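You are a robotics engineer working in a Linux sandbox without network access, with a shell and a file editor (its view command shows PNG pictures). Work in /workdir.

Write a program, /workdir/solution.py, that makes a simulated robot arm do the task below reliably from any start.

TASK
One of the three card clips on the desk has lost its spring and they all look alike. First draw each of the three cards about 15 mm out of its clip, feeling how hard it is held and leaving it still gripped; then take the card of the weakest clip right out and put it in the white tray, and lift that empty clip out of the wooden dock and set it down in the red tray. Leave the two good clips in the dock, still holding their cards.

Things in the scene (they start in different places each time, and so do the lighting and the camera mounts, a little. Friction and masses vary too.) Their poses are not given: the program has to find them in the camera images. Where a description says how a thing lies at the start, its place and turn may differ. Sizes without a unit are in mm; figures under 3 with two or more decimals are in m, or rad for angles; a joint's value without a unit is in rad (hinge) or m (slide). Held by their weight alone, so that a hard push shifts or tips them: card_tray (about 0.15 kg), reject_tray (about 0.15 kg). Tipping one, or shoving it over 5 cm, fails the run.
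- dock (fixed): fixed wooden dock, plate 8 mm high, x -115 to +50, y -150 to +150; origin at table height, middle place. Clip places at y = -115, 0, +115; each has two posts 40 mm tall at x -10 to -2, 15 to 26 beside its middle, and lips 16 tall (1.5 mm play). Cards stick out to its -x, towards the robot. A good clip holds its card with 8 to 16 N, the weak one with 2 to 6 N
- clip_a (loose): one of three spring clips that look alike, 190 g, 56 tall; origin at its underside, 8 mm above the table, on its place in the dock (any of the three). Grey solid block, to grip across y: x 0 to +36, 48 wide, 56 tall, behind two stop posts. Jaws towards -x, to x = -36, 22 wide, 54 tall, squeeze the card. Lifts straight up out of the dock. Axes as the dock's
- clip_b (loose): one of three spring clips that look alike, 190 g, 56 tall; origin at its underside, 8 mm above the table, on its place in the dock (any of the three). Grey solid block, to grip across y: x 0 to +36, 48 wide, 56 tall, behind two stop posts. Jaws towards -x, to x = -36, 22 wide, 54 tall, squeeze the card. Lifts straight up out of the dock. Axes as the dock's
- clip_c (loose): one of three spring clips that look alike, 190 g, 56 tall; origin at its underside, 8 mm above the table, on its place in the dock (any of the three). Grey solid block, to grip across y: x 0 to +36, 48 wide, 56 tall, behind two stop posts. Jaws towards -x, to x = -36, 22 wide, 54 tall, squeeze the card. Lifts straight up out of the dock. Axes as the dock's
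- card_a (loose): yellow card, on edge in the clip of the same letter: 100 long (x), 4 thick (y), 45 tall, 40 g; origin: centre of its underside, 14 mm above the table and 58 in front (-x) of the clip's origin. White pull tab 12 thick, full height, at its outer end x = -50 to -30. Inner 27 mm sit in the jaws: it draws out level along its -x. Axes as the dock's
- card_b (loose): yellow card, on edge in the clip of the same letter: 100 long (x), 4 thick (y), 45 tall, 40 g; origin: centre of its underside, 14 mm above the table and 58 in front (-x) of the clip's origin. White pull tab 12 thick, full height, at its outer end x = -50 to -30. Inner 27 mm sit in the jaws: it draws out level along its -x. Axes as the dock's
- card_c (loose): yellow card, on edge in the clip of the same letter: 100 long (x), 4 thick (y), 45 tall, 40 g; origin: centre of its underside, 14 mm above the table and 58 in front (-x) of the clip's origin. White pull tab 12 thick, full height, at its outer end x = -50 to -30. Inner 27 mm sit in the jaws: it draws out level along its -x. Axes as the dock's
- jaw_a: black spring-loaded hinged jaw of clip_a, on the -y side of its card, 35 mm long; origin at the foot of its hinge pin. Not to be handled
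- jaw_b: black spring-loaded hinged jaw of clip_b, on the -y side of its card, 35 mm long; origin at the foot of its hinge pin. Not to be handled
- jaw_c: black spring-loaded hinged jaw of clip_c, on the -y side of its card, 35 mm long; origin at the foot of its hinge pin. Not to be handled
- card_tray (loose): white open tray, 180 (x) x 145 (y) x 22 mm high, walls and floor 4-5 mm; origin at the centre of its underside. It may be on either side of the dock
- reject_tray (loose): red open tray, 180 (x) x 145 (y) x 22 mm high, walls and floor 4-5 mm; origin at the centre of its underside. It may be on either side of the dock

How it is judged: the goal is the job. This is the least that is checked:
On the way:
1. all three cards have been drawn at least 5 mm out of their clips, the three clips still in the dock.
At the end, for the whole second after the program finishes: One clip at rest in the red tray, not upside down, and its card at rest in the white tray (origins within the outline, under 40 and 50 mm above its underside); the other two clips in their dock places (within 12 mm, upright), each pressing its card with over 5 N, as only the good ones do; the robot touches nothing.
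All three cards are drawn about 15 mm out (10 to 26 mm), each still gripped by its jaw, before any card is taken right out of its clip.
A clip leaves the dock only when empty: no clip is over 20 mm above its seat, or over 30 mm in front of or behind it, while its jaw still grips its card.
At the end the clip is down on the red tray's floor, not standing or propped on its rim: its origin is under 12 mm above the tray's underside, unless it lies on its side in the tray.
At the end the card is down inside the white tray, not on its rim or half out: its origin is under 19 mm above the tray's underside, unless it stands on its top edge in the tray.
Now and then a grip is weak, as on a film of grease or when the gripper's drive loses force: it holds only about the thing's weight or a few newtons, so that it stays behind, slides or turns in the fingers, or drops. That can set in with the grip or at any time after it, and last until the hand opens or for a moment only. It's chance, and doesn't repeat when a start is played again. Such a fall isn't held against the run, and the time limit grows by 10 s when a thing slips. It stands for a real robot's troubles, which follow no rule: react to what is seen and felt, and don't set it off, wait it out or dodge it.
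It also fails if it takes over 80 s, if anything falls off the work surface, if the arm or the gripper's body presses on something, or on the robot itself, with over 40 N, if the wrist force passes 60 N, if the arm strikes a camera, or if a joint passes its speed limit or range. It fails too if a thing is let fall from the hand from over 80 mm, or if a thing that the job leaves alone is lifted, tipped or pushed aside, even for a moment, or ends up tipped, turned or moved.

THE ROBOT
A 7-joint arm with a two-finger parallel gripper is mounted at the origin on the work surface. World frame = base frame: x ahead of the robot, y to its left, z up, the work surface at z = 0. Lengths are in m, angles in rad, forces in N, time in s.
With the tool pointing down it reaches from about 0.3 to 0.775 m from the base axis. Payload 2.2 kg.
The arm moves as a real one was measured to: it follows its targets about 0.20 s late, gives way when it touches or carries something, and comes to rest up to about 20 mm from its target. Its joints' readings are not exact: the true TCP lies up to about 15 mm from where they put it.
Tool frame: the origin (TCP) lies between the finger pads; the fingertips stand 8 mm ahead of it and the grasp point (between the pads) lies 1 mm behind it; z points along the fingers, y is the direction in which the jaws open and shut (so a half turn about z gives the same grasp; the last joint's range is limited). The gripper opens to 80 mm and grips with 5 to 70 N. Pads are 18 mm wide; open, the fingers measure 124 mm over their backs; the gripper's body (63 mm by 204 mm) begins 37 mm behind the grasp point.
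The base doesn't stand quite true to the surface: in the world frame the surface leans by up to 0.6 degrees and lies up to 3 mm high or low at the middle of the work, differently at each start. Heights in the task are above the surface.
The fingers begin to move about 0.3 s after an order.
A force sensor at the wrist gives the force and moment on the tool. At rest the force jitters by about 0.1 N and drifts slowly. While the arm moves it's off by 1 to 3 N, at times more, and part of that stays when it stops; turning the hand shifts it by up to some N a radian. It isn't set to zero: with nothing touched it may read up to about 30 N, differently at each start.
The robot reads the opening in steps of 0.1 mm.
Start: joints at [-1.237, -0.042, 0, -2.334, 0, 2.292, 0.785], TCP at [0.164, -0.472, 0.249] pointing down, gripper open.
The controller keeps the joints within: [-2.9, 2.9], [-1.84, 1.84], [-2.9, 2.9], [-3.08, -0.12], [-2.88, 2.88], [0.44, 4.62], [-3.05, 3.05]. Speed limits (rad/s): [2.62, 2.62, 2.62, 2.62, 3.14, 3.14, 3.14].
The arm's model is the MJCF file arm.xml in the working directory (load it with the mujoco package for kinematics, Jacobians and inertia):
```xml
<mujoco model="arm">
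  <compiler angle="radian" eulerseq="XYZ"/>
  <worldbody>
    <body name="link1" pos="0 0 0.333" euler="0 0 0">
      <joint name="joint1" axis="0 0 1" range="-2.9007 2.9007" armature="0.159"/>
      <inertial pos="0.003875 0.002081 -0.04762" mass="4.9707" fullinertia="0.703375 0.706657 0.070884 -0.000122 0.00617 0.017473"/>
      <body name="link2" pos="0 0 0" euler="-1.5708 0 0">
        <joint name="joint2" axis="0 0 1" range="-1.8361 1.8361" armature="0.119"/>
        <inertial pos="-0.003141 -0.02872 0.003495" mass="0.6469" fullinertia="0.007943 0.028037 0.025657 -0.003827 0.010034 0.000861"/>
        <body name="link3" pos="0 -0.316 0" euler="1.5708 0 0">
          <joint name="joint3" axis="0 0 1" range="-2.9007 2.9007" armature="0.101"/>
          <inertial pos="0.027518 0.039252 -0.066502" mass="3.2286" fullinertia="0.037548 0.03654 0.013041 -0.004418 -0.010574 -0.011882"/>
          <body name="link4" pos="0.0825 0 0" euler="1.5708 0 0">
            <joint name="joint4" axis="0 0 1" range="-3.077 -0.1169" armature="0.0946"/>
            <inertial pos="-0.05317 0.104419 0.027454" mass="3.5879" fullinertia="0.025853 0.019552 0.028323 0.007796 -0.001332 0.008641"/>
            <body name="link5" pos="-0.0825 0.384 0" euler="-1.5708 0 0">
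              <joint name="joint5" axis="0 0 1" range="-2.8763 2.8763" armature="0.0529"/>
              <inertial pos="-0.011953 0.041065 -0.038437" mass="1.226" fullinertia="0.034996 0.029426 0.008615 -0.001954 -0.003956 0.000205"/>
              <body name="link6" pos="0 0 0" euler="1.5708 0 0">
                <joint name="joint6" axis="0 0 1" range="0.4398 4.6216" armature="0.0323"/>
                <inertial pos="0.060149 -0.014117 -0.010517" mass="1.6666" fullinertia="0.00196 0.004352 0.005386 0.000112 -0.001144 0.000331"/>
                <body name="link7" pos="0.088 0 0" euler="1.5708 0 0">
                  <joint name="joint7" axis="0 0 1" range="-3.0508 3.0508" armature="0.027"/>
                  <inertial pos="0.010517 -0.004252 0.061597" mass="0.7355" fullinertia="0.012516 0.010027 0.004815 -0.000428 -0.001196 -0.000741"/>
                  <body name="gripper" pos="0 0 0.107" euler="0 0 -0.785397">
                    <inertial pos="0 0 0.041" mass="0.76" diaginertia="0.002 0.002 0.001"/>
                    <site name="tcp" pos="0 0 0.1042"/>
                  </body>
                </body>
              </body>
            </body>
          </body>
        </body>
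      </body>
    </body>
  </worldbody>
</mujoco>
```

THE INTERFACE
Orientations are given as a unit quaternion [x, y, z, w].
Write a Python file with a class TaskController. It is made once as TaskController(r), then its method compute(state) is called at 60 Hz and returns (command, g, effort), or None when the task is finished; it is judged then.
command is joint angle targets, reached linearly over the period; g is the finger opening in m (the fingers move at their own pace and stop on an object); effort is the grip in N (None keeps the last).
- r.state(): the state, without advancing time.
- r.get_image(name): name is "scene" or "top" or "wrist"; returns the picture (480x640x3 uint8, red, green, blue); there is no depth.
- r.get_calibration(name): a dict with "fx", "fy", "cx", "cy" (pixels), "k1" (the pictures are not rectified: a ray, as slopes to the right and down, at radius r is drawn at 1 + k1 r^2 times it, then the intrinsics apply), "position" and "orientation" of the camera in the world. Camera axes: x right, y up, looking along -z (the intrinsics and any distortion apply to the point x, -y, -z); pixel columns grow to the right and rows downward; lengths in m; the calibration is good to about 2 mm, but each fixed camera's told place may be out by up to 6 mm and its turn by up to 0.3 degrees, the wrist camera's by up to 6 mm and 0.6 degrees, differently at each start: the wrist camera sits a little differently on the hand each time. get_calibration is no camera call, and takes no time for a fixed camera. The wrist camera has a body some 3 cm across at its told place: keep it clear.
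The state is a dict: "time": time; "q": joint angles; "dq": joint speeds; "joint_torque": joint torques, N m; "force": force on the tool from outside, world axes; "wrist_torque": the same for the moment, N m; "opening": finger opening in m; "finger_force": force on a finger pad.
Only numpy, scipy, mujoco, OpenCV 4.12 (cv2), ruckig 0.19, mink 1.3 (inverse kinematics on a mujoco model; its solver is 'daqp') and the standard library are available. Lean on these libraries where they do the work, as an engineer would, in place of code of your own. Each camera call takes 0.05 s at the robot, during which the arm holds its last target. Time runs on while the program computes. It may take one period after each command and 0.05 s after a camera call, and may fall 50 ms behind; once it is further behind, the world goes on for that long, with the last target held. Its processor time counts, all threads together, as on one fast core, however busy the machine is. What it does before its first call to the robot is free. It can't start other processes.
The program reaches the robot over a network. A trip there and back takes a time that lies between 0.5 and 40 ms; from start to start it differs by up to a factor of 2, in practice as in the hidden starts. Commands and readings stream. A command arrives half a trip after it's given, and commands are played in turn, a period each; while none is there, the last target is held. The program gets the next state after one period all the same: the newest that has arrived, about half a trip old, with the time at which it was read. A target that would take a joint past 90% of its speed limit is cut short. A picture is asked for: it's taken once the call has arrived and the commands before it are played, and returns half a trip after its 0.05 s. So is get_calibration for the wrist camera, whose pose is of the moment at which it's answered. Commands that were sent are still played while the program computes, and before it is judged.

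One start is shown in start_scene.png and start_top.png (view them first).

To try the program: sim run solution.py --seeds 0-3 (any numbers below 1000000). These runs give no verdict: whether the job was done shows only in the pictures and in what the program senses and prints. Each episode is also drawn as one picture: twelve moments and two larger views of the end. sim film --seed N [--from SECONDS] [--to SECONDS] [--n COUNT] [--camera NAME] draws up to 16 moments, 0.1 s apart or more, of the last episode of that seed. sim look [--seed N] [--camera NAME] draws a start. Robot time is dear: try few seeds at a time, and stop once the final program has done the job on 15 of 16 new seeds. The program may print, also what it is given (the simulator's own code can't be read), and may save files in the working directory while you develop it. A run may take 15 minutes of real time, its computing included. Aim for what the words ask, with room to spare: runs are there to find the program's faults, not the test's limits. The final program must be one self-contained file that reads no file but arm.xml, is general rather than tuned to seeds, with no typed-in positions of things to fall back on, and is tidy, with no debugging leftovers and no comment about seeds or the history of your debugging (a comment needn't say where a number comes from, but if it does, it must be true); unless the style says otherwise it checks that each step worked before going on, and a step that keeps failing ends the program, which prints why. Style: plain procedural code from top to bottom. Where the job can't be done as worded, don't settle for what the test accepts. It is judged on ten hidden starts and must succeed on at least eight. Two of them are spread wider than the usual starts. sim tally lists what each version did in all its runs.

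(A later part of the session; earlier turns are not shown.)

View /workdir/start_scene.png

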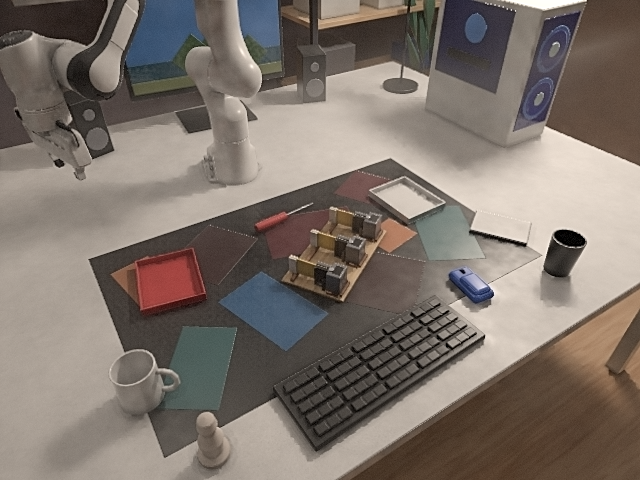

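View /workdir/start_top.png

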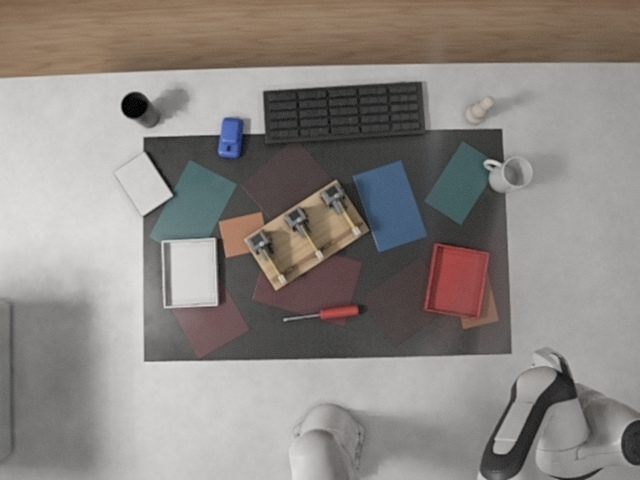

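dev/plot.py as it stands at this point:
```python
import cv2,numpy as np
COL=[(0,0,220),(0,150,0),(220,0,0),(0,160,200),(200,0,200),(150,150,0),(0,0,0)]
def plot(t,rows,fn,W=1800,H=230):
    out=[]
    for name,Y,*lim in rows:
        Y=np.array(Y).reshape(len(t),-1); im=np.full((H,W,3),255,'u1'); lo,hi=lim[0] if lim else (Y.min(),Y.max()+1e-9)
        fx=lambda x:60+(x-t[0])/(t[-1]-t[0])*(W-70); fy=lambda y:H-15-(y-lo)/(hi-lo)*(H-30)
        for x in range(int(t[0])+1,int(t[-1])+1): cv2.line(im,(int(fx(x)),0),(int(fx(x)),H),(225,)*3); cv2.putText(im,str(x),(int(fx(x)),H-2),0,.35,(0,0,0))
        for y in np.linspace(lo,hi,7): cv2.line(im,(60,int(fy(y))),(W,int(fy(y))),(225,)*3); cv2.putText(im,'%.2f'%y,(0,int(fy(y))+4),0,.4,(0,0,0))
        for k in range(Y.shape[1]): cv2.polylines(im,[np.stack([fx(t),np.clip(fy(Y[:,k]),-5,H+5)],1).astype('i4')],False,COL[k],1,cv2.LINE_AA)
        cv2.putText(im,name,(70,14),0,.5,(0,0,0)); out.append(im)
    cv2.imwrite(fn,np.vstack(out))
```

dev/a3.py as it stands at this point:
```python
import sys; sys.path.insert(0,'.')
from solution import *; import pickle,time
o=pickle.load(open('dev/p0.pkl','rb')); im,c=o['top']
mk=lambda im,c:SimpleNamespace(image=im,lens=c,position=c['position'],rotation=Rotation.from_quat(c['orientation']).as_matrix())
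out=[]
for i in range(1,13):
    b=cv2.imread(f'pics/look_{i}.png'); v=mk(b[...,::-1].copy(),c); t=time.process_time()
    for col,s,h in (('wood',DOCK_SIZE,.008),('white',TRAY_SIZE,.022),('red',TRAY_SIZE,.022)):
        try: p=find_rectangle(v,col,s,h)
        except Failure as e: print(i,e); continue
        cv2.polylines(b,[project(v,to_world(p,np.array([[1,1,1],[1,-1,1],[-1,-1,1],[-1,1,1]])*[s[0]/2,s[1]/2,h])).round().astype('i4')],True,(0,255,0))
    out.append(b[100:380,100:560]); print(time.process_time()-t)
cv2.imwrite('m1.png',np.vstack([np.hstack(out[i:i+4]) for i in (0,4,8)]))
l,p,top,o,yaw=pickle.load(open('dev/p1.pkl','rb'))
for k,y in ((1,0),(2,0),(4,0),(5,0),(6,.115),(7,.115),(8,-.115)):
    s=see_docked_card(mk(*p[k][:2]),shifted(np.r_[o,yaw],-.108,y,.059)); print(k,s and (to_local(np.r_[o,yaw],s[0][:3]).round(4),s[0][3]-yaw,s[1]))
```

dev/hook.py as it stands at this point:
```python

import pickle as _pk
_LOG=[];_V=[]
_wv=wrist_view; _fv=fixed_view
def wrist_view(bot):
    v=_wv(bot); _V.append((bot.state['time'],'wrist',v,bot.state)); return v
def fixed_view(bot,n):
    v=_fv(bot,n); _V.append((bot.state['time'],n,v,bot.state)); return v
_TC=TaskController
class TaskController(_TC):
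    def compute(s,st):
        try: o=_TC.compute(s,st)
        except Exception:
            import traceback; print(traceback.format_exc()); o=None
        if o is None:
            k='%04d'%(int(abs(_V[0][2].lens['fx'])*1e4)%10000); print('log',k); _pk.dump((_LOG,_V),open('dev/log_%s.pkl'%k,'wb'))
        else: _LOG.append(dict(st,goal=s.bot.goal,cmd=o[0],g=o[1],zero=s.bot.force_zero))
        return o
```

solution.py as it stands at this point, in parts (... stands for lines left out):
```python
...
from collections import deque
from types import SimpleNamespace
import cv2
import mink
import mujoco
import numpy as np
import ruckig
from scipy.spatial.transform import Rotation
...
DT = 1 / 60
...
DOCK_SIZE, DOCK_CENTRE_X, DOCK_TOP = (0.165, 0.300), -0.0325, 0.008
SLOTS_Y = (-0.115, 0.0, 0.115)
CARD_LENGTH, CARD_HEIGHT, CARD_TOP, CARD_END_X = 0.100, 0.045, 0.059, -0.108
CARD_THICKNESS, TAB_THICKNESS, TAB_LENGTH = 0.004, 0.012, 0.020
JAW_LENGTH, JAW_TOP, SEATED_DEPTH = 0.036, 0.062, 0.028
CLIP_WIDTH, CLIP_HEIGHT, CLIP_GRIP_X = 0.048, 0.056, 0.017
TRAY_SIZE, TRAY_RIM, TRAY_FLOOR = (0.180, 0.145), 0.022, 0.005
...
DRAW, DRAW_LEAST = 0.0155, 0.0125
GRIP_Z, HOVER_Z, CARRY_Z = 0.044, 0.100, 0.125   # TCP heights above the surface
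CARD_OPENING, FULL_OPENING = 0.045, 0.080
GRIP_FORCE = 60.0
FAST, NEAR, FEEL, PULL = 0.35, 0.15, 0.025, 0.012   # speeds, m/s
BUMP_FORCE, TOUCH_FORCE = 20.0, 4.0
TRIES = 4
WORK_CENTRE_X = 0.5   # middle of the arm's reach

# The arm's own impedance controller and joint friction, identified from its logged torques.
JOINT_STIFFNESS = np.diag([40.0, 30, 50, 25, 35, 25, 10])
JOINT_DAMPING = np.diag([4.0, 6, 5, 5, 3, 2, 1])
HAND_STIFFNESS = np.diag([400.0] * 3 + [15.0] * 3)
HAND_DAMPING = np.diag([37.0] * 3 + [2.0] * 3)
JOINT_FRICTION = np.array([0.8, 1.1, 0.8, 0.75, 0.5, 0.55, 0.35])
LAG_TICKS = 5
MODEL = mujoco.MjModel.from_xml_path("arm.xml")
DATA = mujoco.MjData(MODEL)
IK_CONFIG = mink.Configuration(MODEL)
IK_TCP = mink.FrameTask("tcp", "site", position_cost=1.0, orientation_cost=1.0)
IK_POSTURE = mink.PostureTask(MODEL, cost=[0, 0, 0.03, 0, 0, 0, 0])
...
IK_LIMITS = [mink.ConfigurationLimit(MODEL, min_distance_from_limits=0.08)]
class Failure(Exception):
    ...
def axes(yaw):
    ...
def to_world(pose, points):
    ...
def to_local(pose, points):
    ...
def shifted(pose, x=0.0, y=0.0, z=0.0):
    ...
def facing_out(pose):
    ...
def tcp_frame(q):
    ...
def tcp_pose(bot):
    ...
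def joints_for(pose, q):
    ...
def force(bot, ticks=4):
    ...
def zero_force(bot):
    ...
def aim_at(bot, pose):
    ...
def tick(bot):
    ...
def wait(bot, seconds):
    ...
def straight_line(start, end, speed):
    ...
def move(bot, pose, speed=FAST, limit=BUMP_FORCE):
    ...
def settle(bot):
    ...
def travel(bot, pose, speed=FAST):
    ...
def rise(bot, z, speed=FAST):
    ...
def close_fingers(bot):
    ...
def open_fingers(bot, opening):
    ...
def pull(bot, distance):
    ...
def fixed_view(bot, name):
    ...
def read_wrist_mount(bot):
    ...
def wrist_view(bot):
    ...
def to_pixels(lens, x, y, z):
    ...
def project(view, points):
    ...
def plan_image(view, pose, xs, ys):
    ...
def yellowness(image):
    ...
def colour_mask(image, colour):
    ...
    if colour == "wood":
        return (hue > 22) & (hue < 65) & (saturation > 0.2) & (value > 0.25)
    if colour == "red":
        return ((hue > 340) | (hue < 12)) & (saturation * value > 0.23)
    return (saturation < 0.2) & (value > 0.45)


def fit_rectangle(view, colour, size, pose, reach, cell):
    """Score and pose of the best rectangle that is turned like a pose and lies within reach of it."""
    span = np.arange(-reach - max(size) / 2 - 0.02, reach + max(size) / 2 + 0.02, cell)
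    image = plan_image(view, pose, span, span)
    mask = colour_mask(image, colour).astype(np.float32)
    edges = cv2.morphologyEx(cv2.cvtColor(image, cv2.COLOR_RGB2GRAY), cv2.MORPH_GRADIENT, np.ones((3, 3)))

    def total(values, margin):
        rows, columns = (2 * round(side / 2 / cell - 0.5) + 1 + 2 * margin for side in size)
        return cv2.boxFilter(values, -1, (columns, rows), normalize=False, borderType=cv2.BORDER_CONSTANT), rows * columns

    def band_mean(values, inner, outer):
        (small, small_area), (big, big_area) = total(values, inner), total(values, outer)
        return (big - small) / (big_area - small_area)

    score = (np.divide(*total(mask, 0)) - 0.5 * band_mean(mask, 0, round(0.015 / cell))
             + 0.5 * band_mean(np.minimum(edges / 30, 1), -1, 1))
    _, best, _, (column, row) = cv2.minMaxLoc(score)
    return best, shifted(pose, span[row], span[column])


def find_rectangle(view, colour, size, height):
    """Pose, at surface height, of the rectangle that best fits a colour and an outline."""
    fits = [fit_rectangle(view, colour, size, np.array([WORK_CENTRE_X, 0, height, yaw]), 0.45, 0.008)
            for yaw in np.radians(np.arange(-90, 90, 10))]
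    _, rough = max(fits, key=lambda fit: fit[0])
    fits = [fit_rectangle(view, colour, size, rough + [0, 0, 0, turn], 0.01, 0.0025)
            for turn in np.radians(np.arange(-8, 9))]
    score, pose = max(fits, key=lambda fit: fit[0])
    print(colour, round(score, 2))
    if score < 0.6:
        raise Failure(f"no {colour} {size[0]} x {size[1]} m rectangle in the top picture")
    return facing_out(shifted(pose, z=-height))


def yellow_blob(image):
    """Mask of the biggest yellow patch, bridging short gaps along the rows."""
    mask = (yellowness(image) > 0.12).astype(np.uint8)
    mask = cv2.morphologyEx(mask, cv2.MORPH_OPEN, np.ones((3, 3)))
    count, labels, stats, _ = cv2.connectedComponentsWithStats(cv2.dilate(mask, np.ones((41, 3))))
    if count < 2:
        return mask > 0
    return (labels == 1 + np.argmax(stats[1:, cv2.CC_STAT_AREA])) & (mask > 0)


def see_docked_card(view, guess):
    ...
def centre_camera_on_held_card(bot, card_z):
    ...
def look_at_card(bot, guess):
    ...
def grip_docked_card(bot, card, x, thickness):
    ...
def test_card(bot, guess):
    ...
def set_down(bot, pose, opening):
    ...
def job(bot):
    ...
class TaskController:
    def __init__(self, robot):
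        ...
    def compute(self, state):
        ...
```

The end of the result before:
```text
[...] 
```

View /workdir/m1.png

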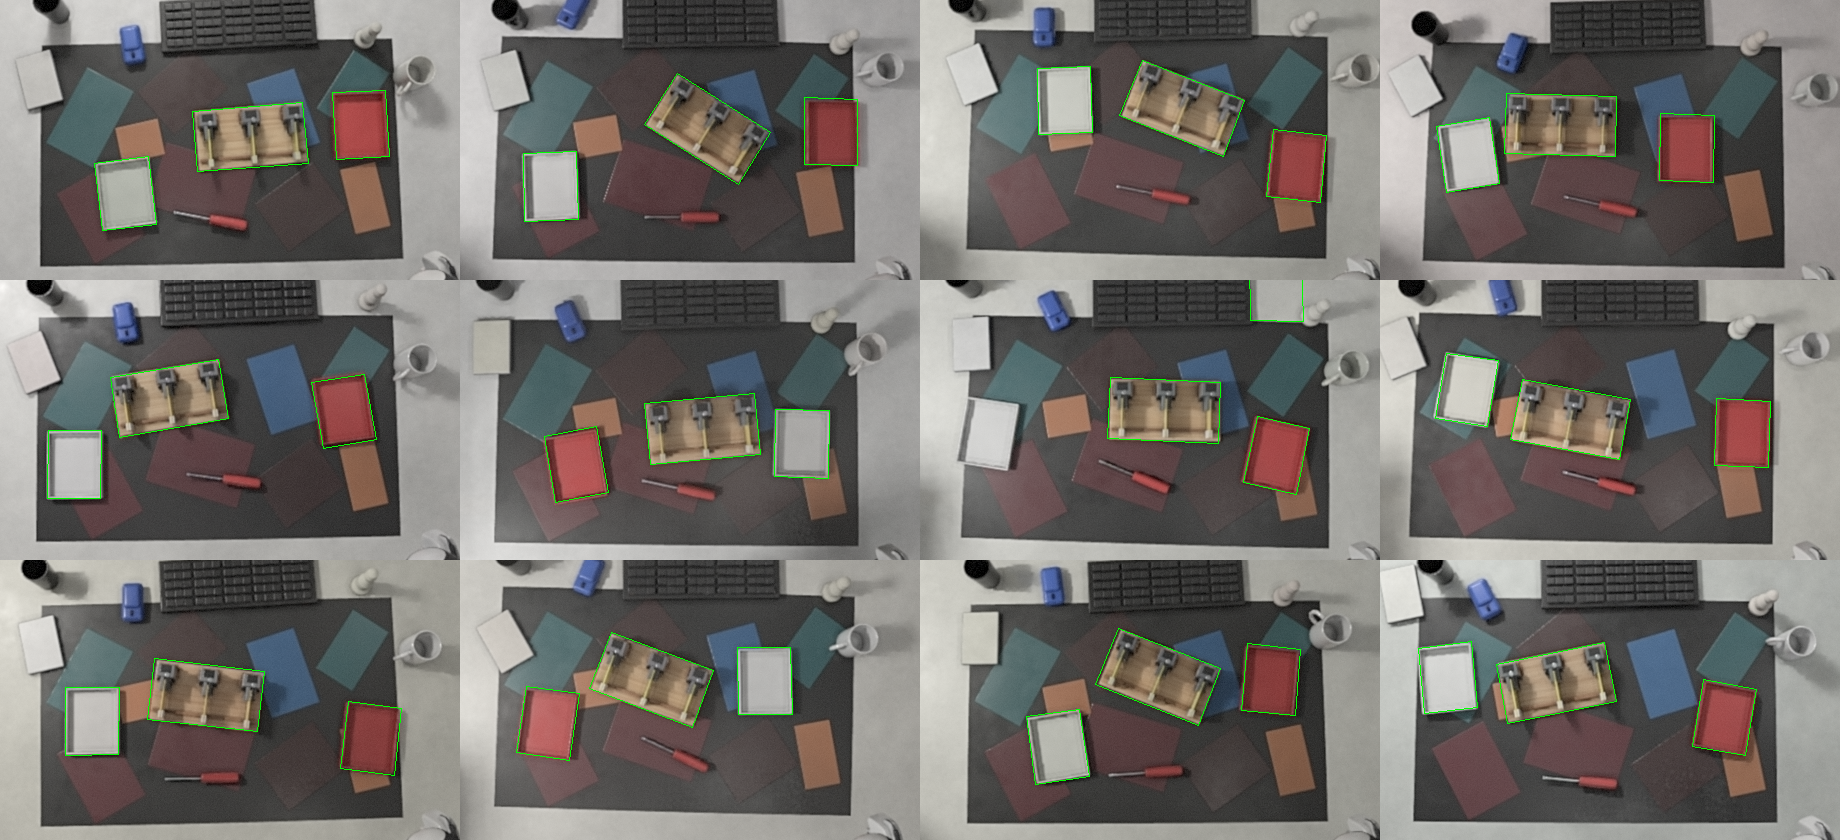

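```bash
cd /workdir; python - <<'E'
s=open('solution.py').read()
a=s.index('def fit_rectangle'); b=s.index('def yellow_blob')
s=s[:a]+'''def fit_rectangle(view, colour, size, pose, reach, cell):
    """Score and pose of the best rectangle that is turned like a pose and lies within reach of it."""
    span = np.arange(-reach - max(size) / 2 - 0.02, reach + max(size) / 2 + 0.02, cell)
    image = plan_image(view, pose, span, span)
    mask = colour_mask(image, colour).astype(np.float32)
    half = [round(side / 2 / cell) for side in size]
    rows, columns = 2 * half[0] + 1, 2 * half[1] + 1
    band = 2 * round(0.015 / cell)
    inside = cv2.blur(mask, (columns, rows))
    share = rows * columns / ((rows + band) * (columns + band))
    around = (cv2.blur(mask, (columns + band, rows + band)) - share * inside) / (1 - share)
    sides = []
    for axis, window in enumerate([(columns, 1), (1, rows)]):
        steps = cv2.morphologyEx(image, cv2.MORPH_GRADIENT, np.ones((1, 3) if axis else (3, 1)))
        edge = cv2.blur(np.minimum(cv2.transform(steps, np.ones((1, 3))) / 90, 1), window)
        sides += [np.roll(edge, sign * half[axis], axis) for sign in (-1, 1)]
    score = inside - 0.3 * around + 0.4 * np.mean(sides, axis=0) + 0.4 * np.min(sides, axis=0)
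    base = to_local(pose, np.zeros(3))
    distance = np.hypot(span[:, None] - base[0], span - base[1])
    score[(distance < REACH[0]) | (distance > REACH[1])] = 0
    _, best, _, (column, row) = cv2.minMaxLoc(score)
    return best, shifted(pose, span[row], span[column])


def find_rectangle(view, colour, size, height):
    """Pose, at surface height, of the rectangle that best fits a colour and an outline."""
    fits = [fit_rectangle(view, colour, size, np.array([np.mean(REACH), 0, height, yaw]), 0.5, 0.006)
            for yaw in np.radians(np.arange(-90, 90, 5))]
    _, rough = max(fits, key=lambda fit: fit[0])
    fits = [fit_rectangle(view, colour, size, rough + [0, 0, 0, turn], 0.01, 0.0025)
            for turn in np.radians(np.arange(-4, 4.1, 0.5))]
    score, pose = max(fits, key=lambda fit: fit[0])
    if score < 0.9:
        raise Failure(f"no {colour} rectangle of {size[0]} x {size[1]} m in the top picture")
    return facing_out(shifted(pose, z=-height))


'''+s[b:]
s=s.replace("WORK_CENTRE_X = 0.5   # middle of the arm's reach\n","REACH = (0.28, 0.78)\n")
open('solution.py','w').write(s)
E
cat > dev/a4.py <<'E'
import sys; sys.path.insert(0,'.')
from solution import *; import pickle,time
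o=pickle.load(open('dev/p0.pkl','rb')); im,c=o['top']
mk=lambda im,c:SimpleNamespace(image=im,lens=c,position=c['position'],rotation=Rotation.from_quat(c['orientation']).as_matrix())
for i in range(1,13):
    b=cv2.imread(f'pics/look_{i}.png'); r=[]
    for col,s,h in (('wood',DOCK_SIZE,.008),('white',TRAY_SIZE,.022),('red',TRAY_SIZE,.022)):
        v=mk(b[...,::-1].copy(),c); p=find_rectangle(v,col,s,h)
        best=lambda:max(fit_rectangle(v,col,s,np.array([.53,0,h,y]),.5,.006)[0] for y in np.radians(np.arange(-90,90,5)))
        a=best(); cv2.fillPoly(v.image,[project(v,to_world(p,np.array([[1,1,1],[1,-1,1],[-1,-1,1],[-1,1,1]])*[s[0]/2+.01,s[1]/2+.01,h])).round().astype('i4')],(55,55,55)); r+=[a,best()]
    print(i,np.round(r,2))
E
python dev/a3.py | tr '\n' ' '; python dev/a4.py
```

View /workdir/m1.png

```text
0.4697642839999998 0.4591193939999998 0.48242713699999973 0.4914871980000002 0.44280449300000013 0.4531770340000003 0.5547406429999997 0.5067181749999996 0.4779330609999999 0.4895593509999996 0.5569661999999997 0.5183503260000002 1 (array([-0.1076, -0.0122,  0.0642]), np.float64(0.023433209879467565), np.float64(0.0005999999999998819)) 2 (array([-0.1075, -0.0094,  0.0676]), np.float64(0.026113465660897617), np.float64(-0.00020000000000011328)) 4 (array([-0.1078, -0.0091,  0.067 ]), np.float64(0.026309717252922304), np.float64(0.00019999999999989818)) 5 (array([-0.1077, -0.0095,  0.0672]), np.float64(0.026309717252922304), np.float64(0.00019999999999989818)) 6 (array([-0.1081,  0.1061,  0.0679]), np.float64(0.029731013776715942), np.float64(0.00019999999999989818)) 7 (array([-0.1074,  0.1071,  0.0679]), np.float64(0.02973101377671622), np.float64(0.00019999999999989818)) 8 (array([-0.1081, -0.1255,  0.0679]), np.float64(0.02787381979482989), np.float64(0.0005999999999998819)) 1 [1.45 0.49 1.7  1.   1.62 0.79]
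2 [1.38 0.54 1.66 1.04 1.42 0.78]
3 [1.46 0.5  1.71 1.06 1.51 0.8 ]
4 [1.39 0.42 1.64 1.02 1.54 0.78]
5 [1.42 0.61 1.76 1.02 1.56 0.8 ]
6 [1.41 0.48 1.7  1.   1.52 0.78]
7 [1.46 0.41 1.61 1.05 1.65 0.79]
8 [1.51 0.54 1.73 1.03 1.64 0.8 ]
9 [1.32 0.54 1.64 1.   1.29 0.78]
10 [1.45 0.49 1.7  1.14 1.35 0.78]
11 [1.37 0.5  1.63 1.03 1.37 0.78]
12 [1.44 0.52 1.7  1.   1.55 0.78]
```

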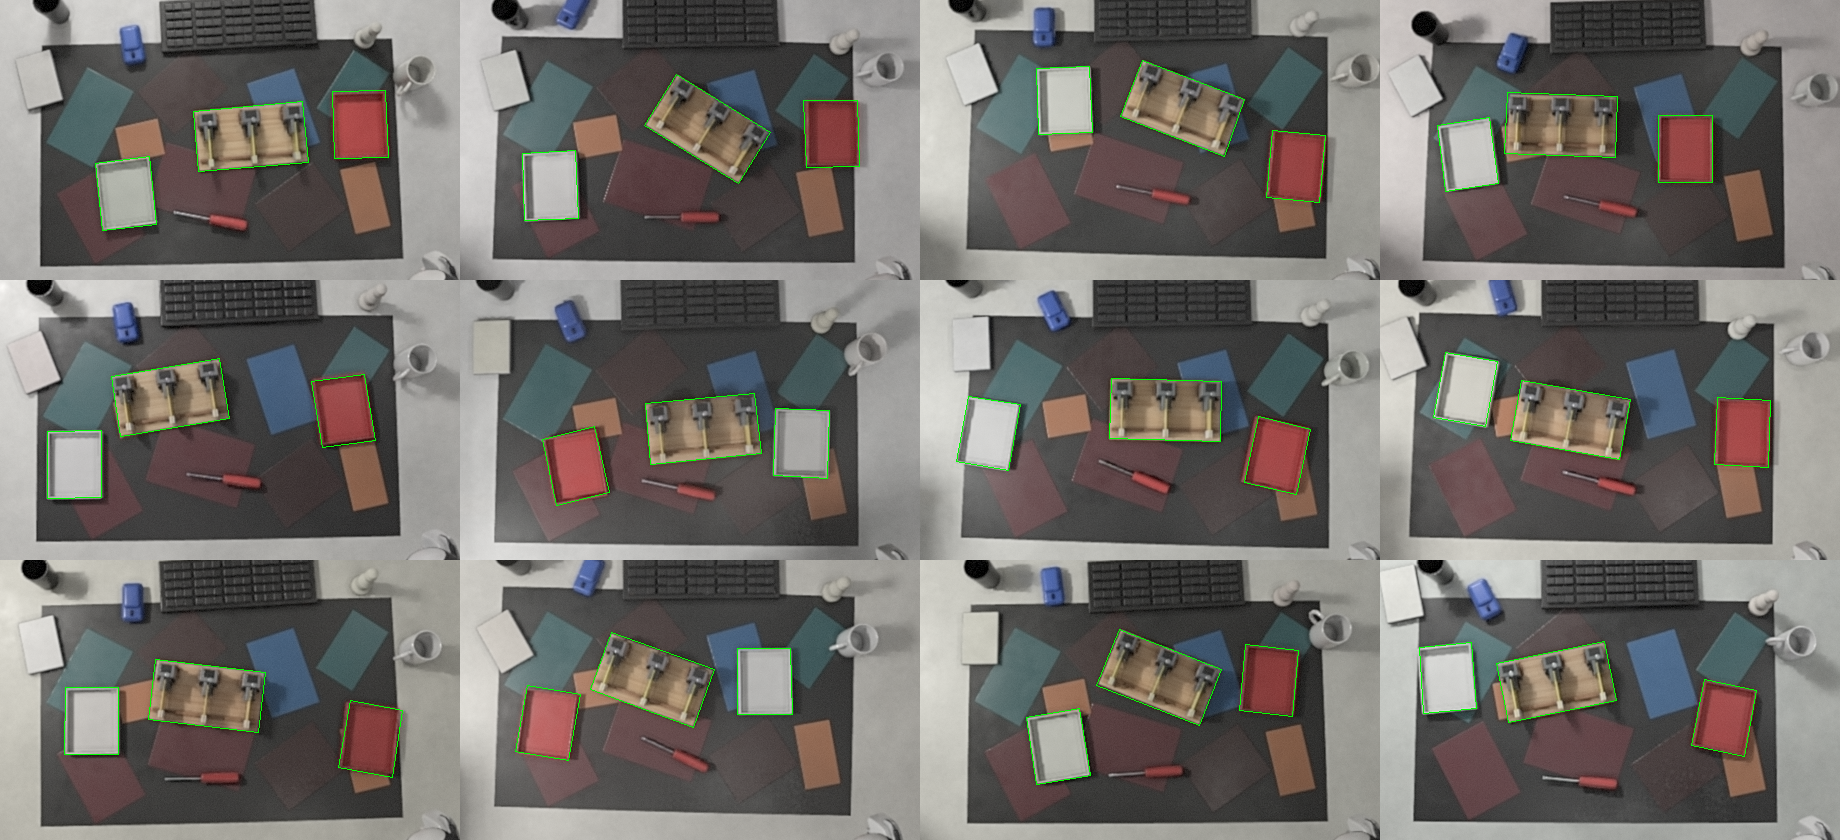

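```bash
cd /workdir; cat > dev/go.sh <<'E'
cd /workdir; cat solution.py dev/hook.py $2 > dev/run.py; sim run dev/run.py --seeds $1
E
cat > dev/show.py <<'E'
import sys; sys.path[:0]=['.','dev']
from solution import *; import pickle; from plot import plot
l,V=pickle.load(open('dev/log_%s.pkl'%sys.argv[1],'rb'))
if len(sys.argv)>2: l=[x for x in l if float(sys.argv[2])<x['time']<float(sys.argv[3])]; V=[v for v in V if float(sys.argv[2])<v[0]<float(sys.argv[3])]
g=lambda k:np.array([x[k] for x in l]); t=g('time'); G=g('goal'); P=np.array([tcp_frame(q)[0] for q in g('q')]); R=np.array([axes(y) for y in G[:,3]])
loc=lambda v:np.einsum('ni,nij->nj',v,R); Gd=np.r_[[G[0]]*5,G[:-5]]
plot(t,[('z',P[:,2]),('err',loc(P-Gd[:,:3])*1e3,(-9,9)),('F',loc(g('force')-g('force')[min(250,len(t)//10)]),(-6,18)),('T',loc(g('wrist_torque')-g('wrist_torque')[min(250,len(t)//10)])),('op',g('opening')*1e3),('ff',g('finger_force'))],'m1.png')
im=[cv2.putText(v[2].image[...,::-1].copy(),'%.1f'%v[0],(5,30),0,1,(0,255,0),2) for v in V]
while len(im)%4: im.append(im[0]*0)
cv2.imwrite('m2.png',cv2.resize(np.vstack([np.hstack(im[i:i+4]) for i in range(0,len(im),4)]),None,fx=.7,fy=.7,interpolation=3))
E
bash dev/go.sh 0
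```

```text
seed 0: ran (51.28 s, 0.34 s of it while the program computed)
  peaks (forces smoothed over 0.04 s; joint_speed as a share of its limit): {'wrist_N': 5.7, 'joint_speed': 0.4}
  printed:
    [ 0.592 -0.107  0.    -0.367] [ 0.501  0.26   0.    -0.148] [ 0.598 -0.388  0.    -0.026]
    dock [ 0.5872 -0.1174  0.0102 -0.3665]
    card [ 0.4448 -0.1844  0.0677 -0.3382] drawn 0.2
    lateral -3.0
    [1.2 1.1 1.  1.1 1.3 1.2 1.2 1.  1.  1.1 1. ]
    result (array([ 0.43022848, -0.17490374,  0.06824064, -0.33619462]), np.float64(0.01579999999999979), np.float64(1.1496453402923967)) 8.7833
    card [ 0.4881 -0.0729  0.0667 -0.338 ] drawn 0.2
    lateral 0.3
    [0.6 0.4 0.5 0.8 0.7 0.6 0.6 0.6 0.3 0.4 0.5]
    card [ 0.4872 -0.0736  0.0677 -0.33  ] drawn -0.2
    lateral -0.0
    [5.5 5.1 5.  4.8 4.9 5.  4.9 5.2 5.2 5.2]
    result (array([ 0.47054546, -0.06759504,  0.06719194, -0.32801111]), np.float64(0.01739999999999978), np.float64(5.1824038572890805)) 20.6833
    card [ 0.5302  0.0346  0.0677 -0.3362] drawn -0.2
    lateral -0.1
    [5.6 5.6 5.4 5.5 5.4 5.6 5.4 5.4 5.4]
    result (array([ 0.51404338,  0.04063347,  0.06774219, -0.3361641 ]), np.float64(0.0161999999999998), np.float64(5.530505578732222)) 27.075
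    touch True [ 0.0001  0.0007  0.0012 -0.0007]
    clip 0.048006
    touch True [ 0.0001 -0.0004 -0.0002  0.0009]
    log 0282
seed 0 drawn, picture: /workdir/pics/film_3_0.png
1 run
```

```bash
cd /workdir; python dev/show.py 0282
```

View /workdir/m1.png

View /workdir/m2.png

View /workdir/pics/film_3_0.png

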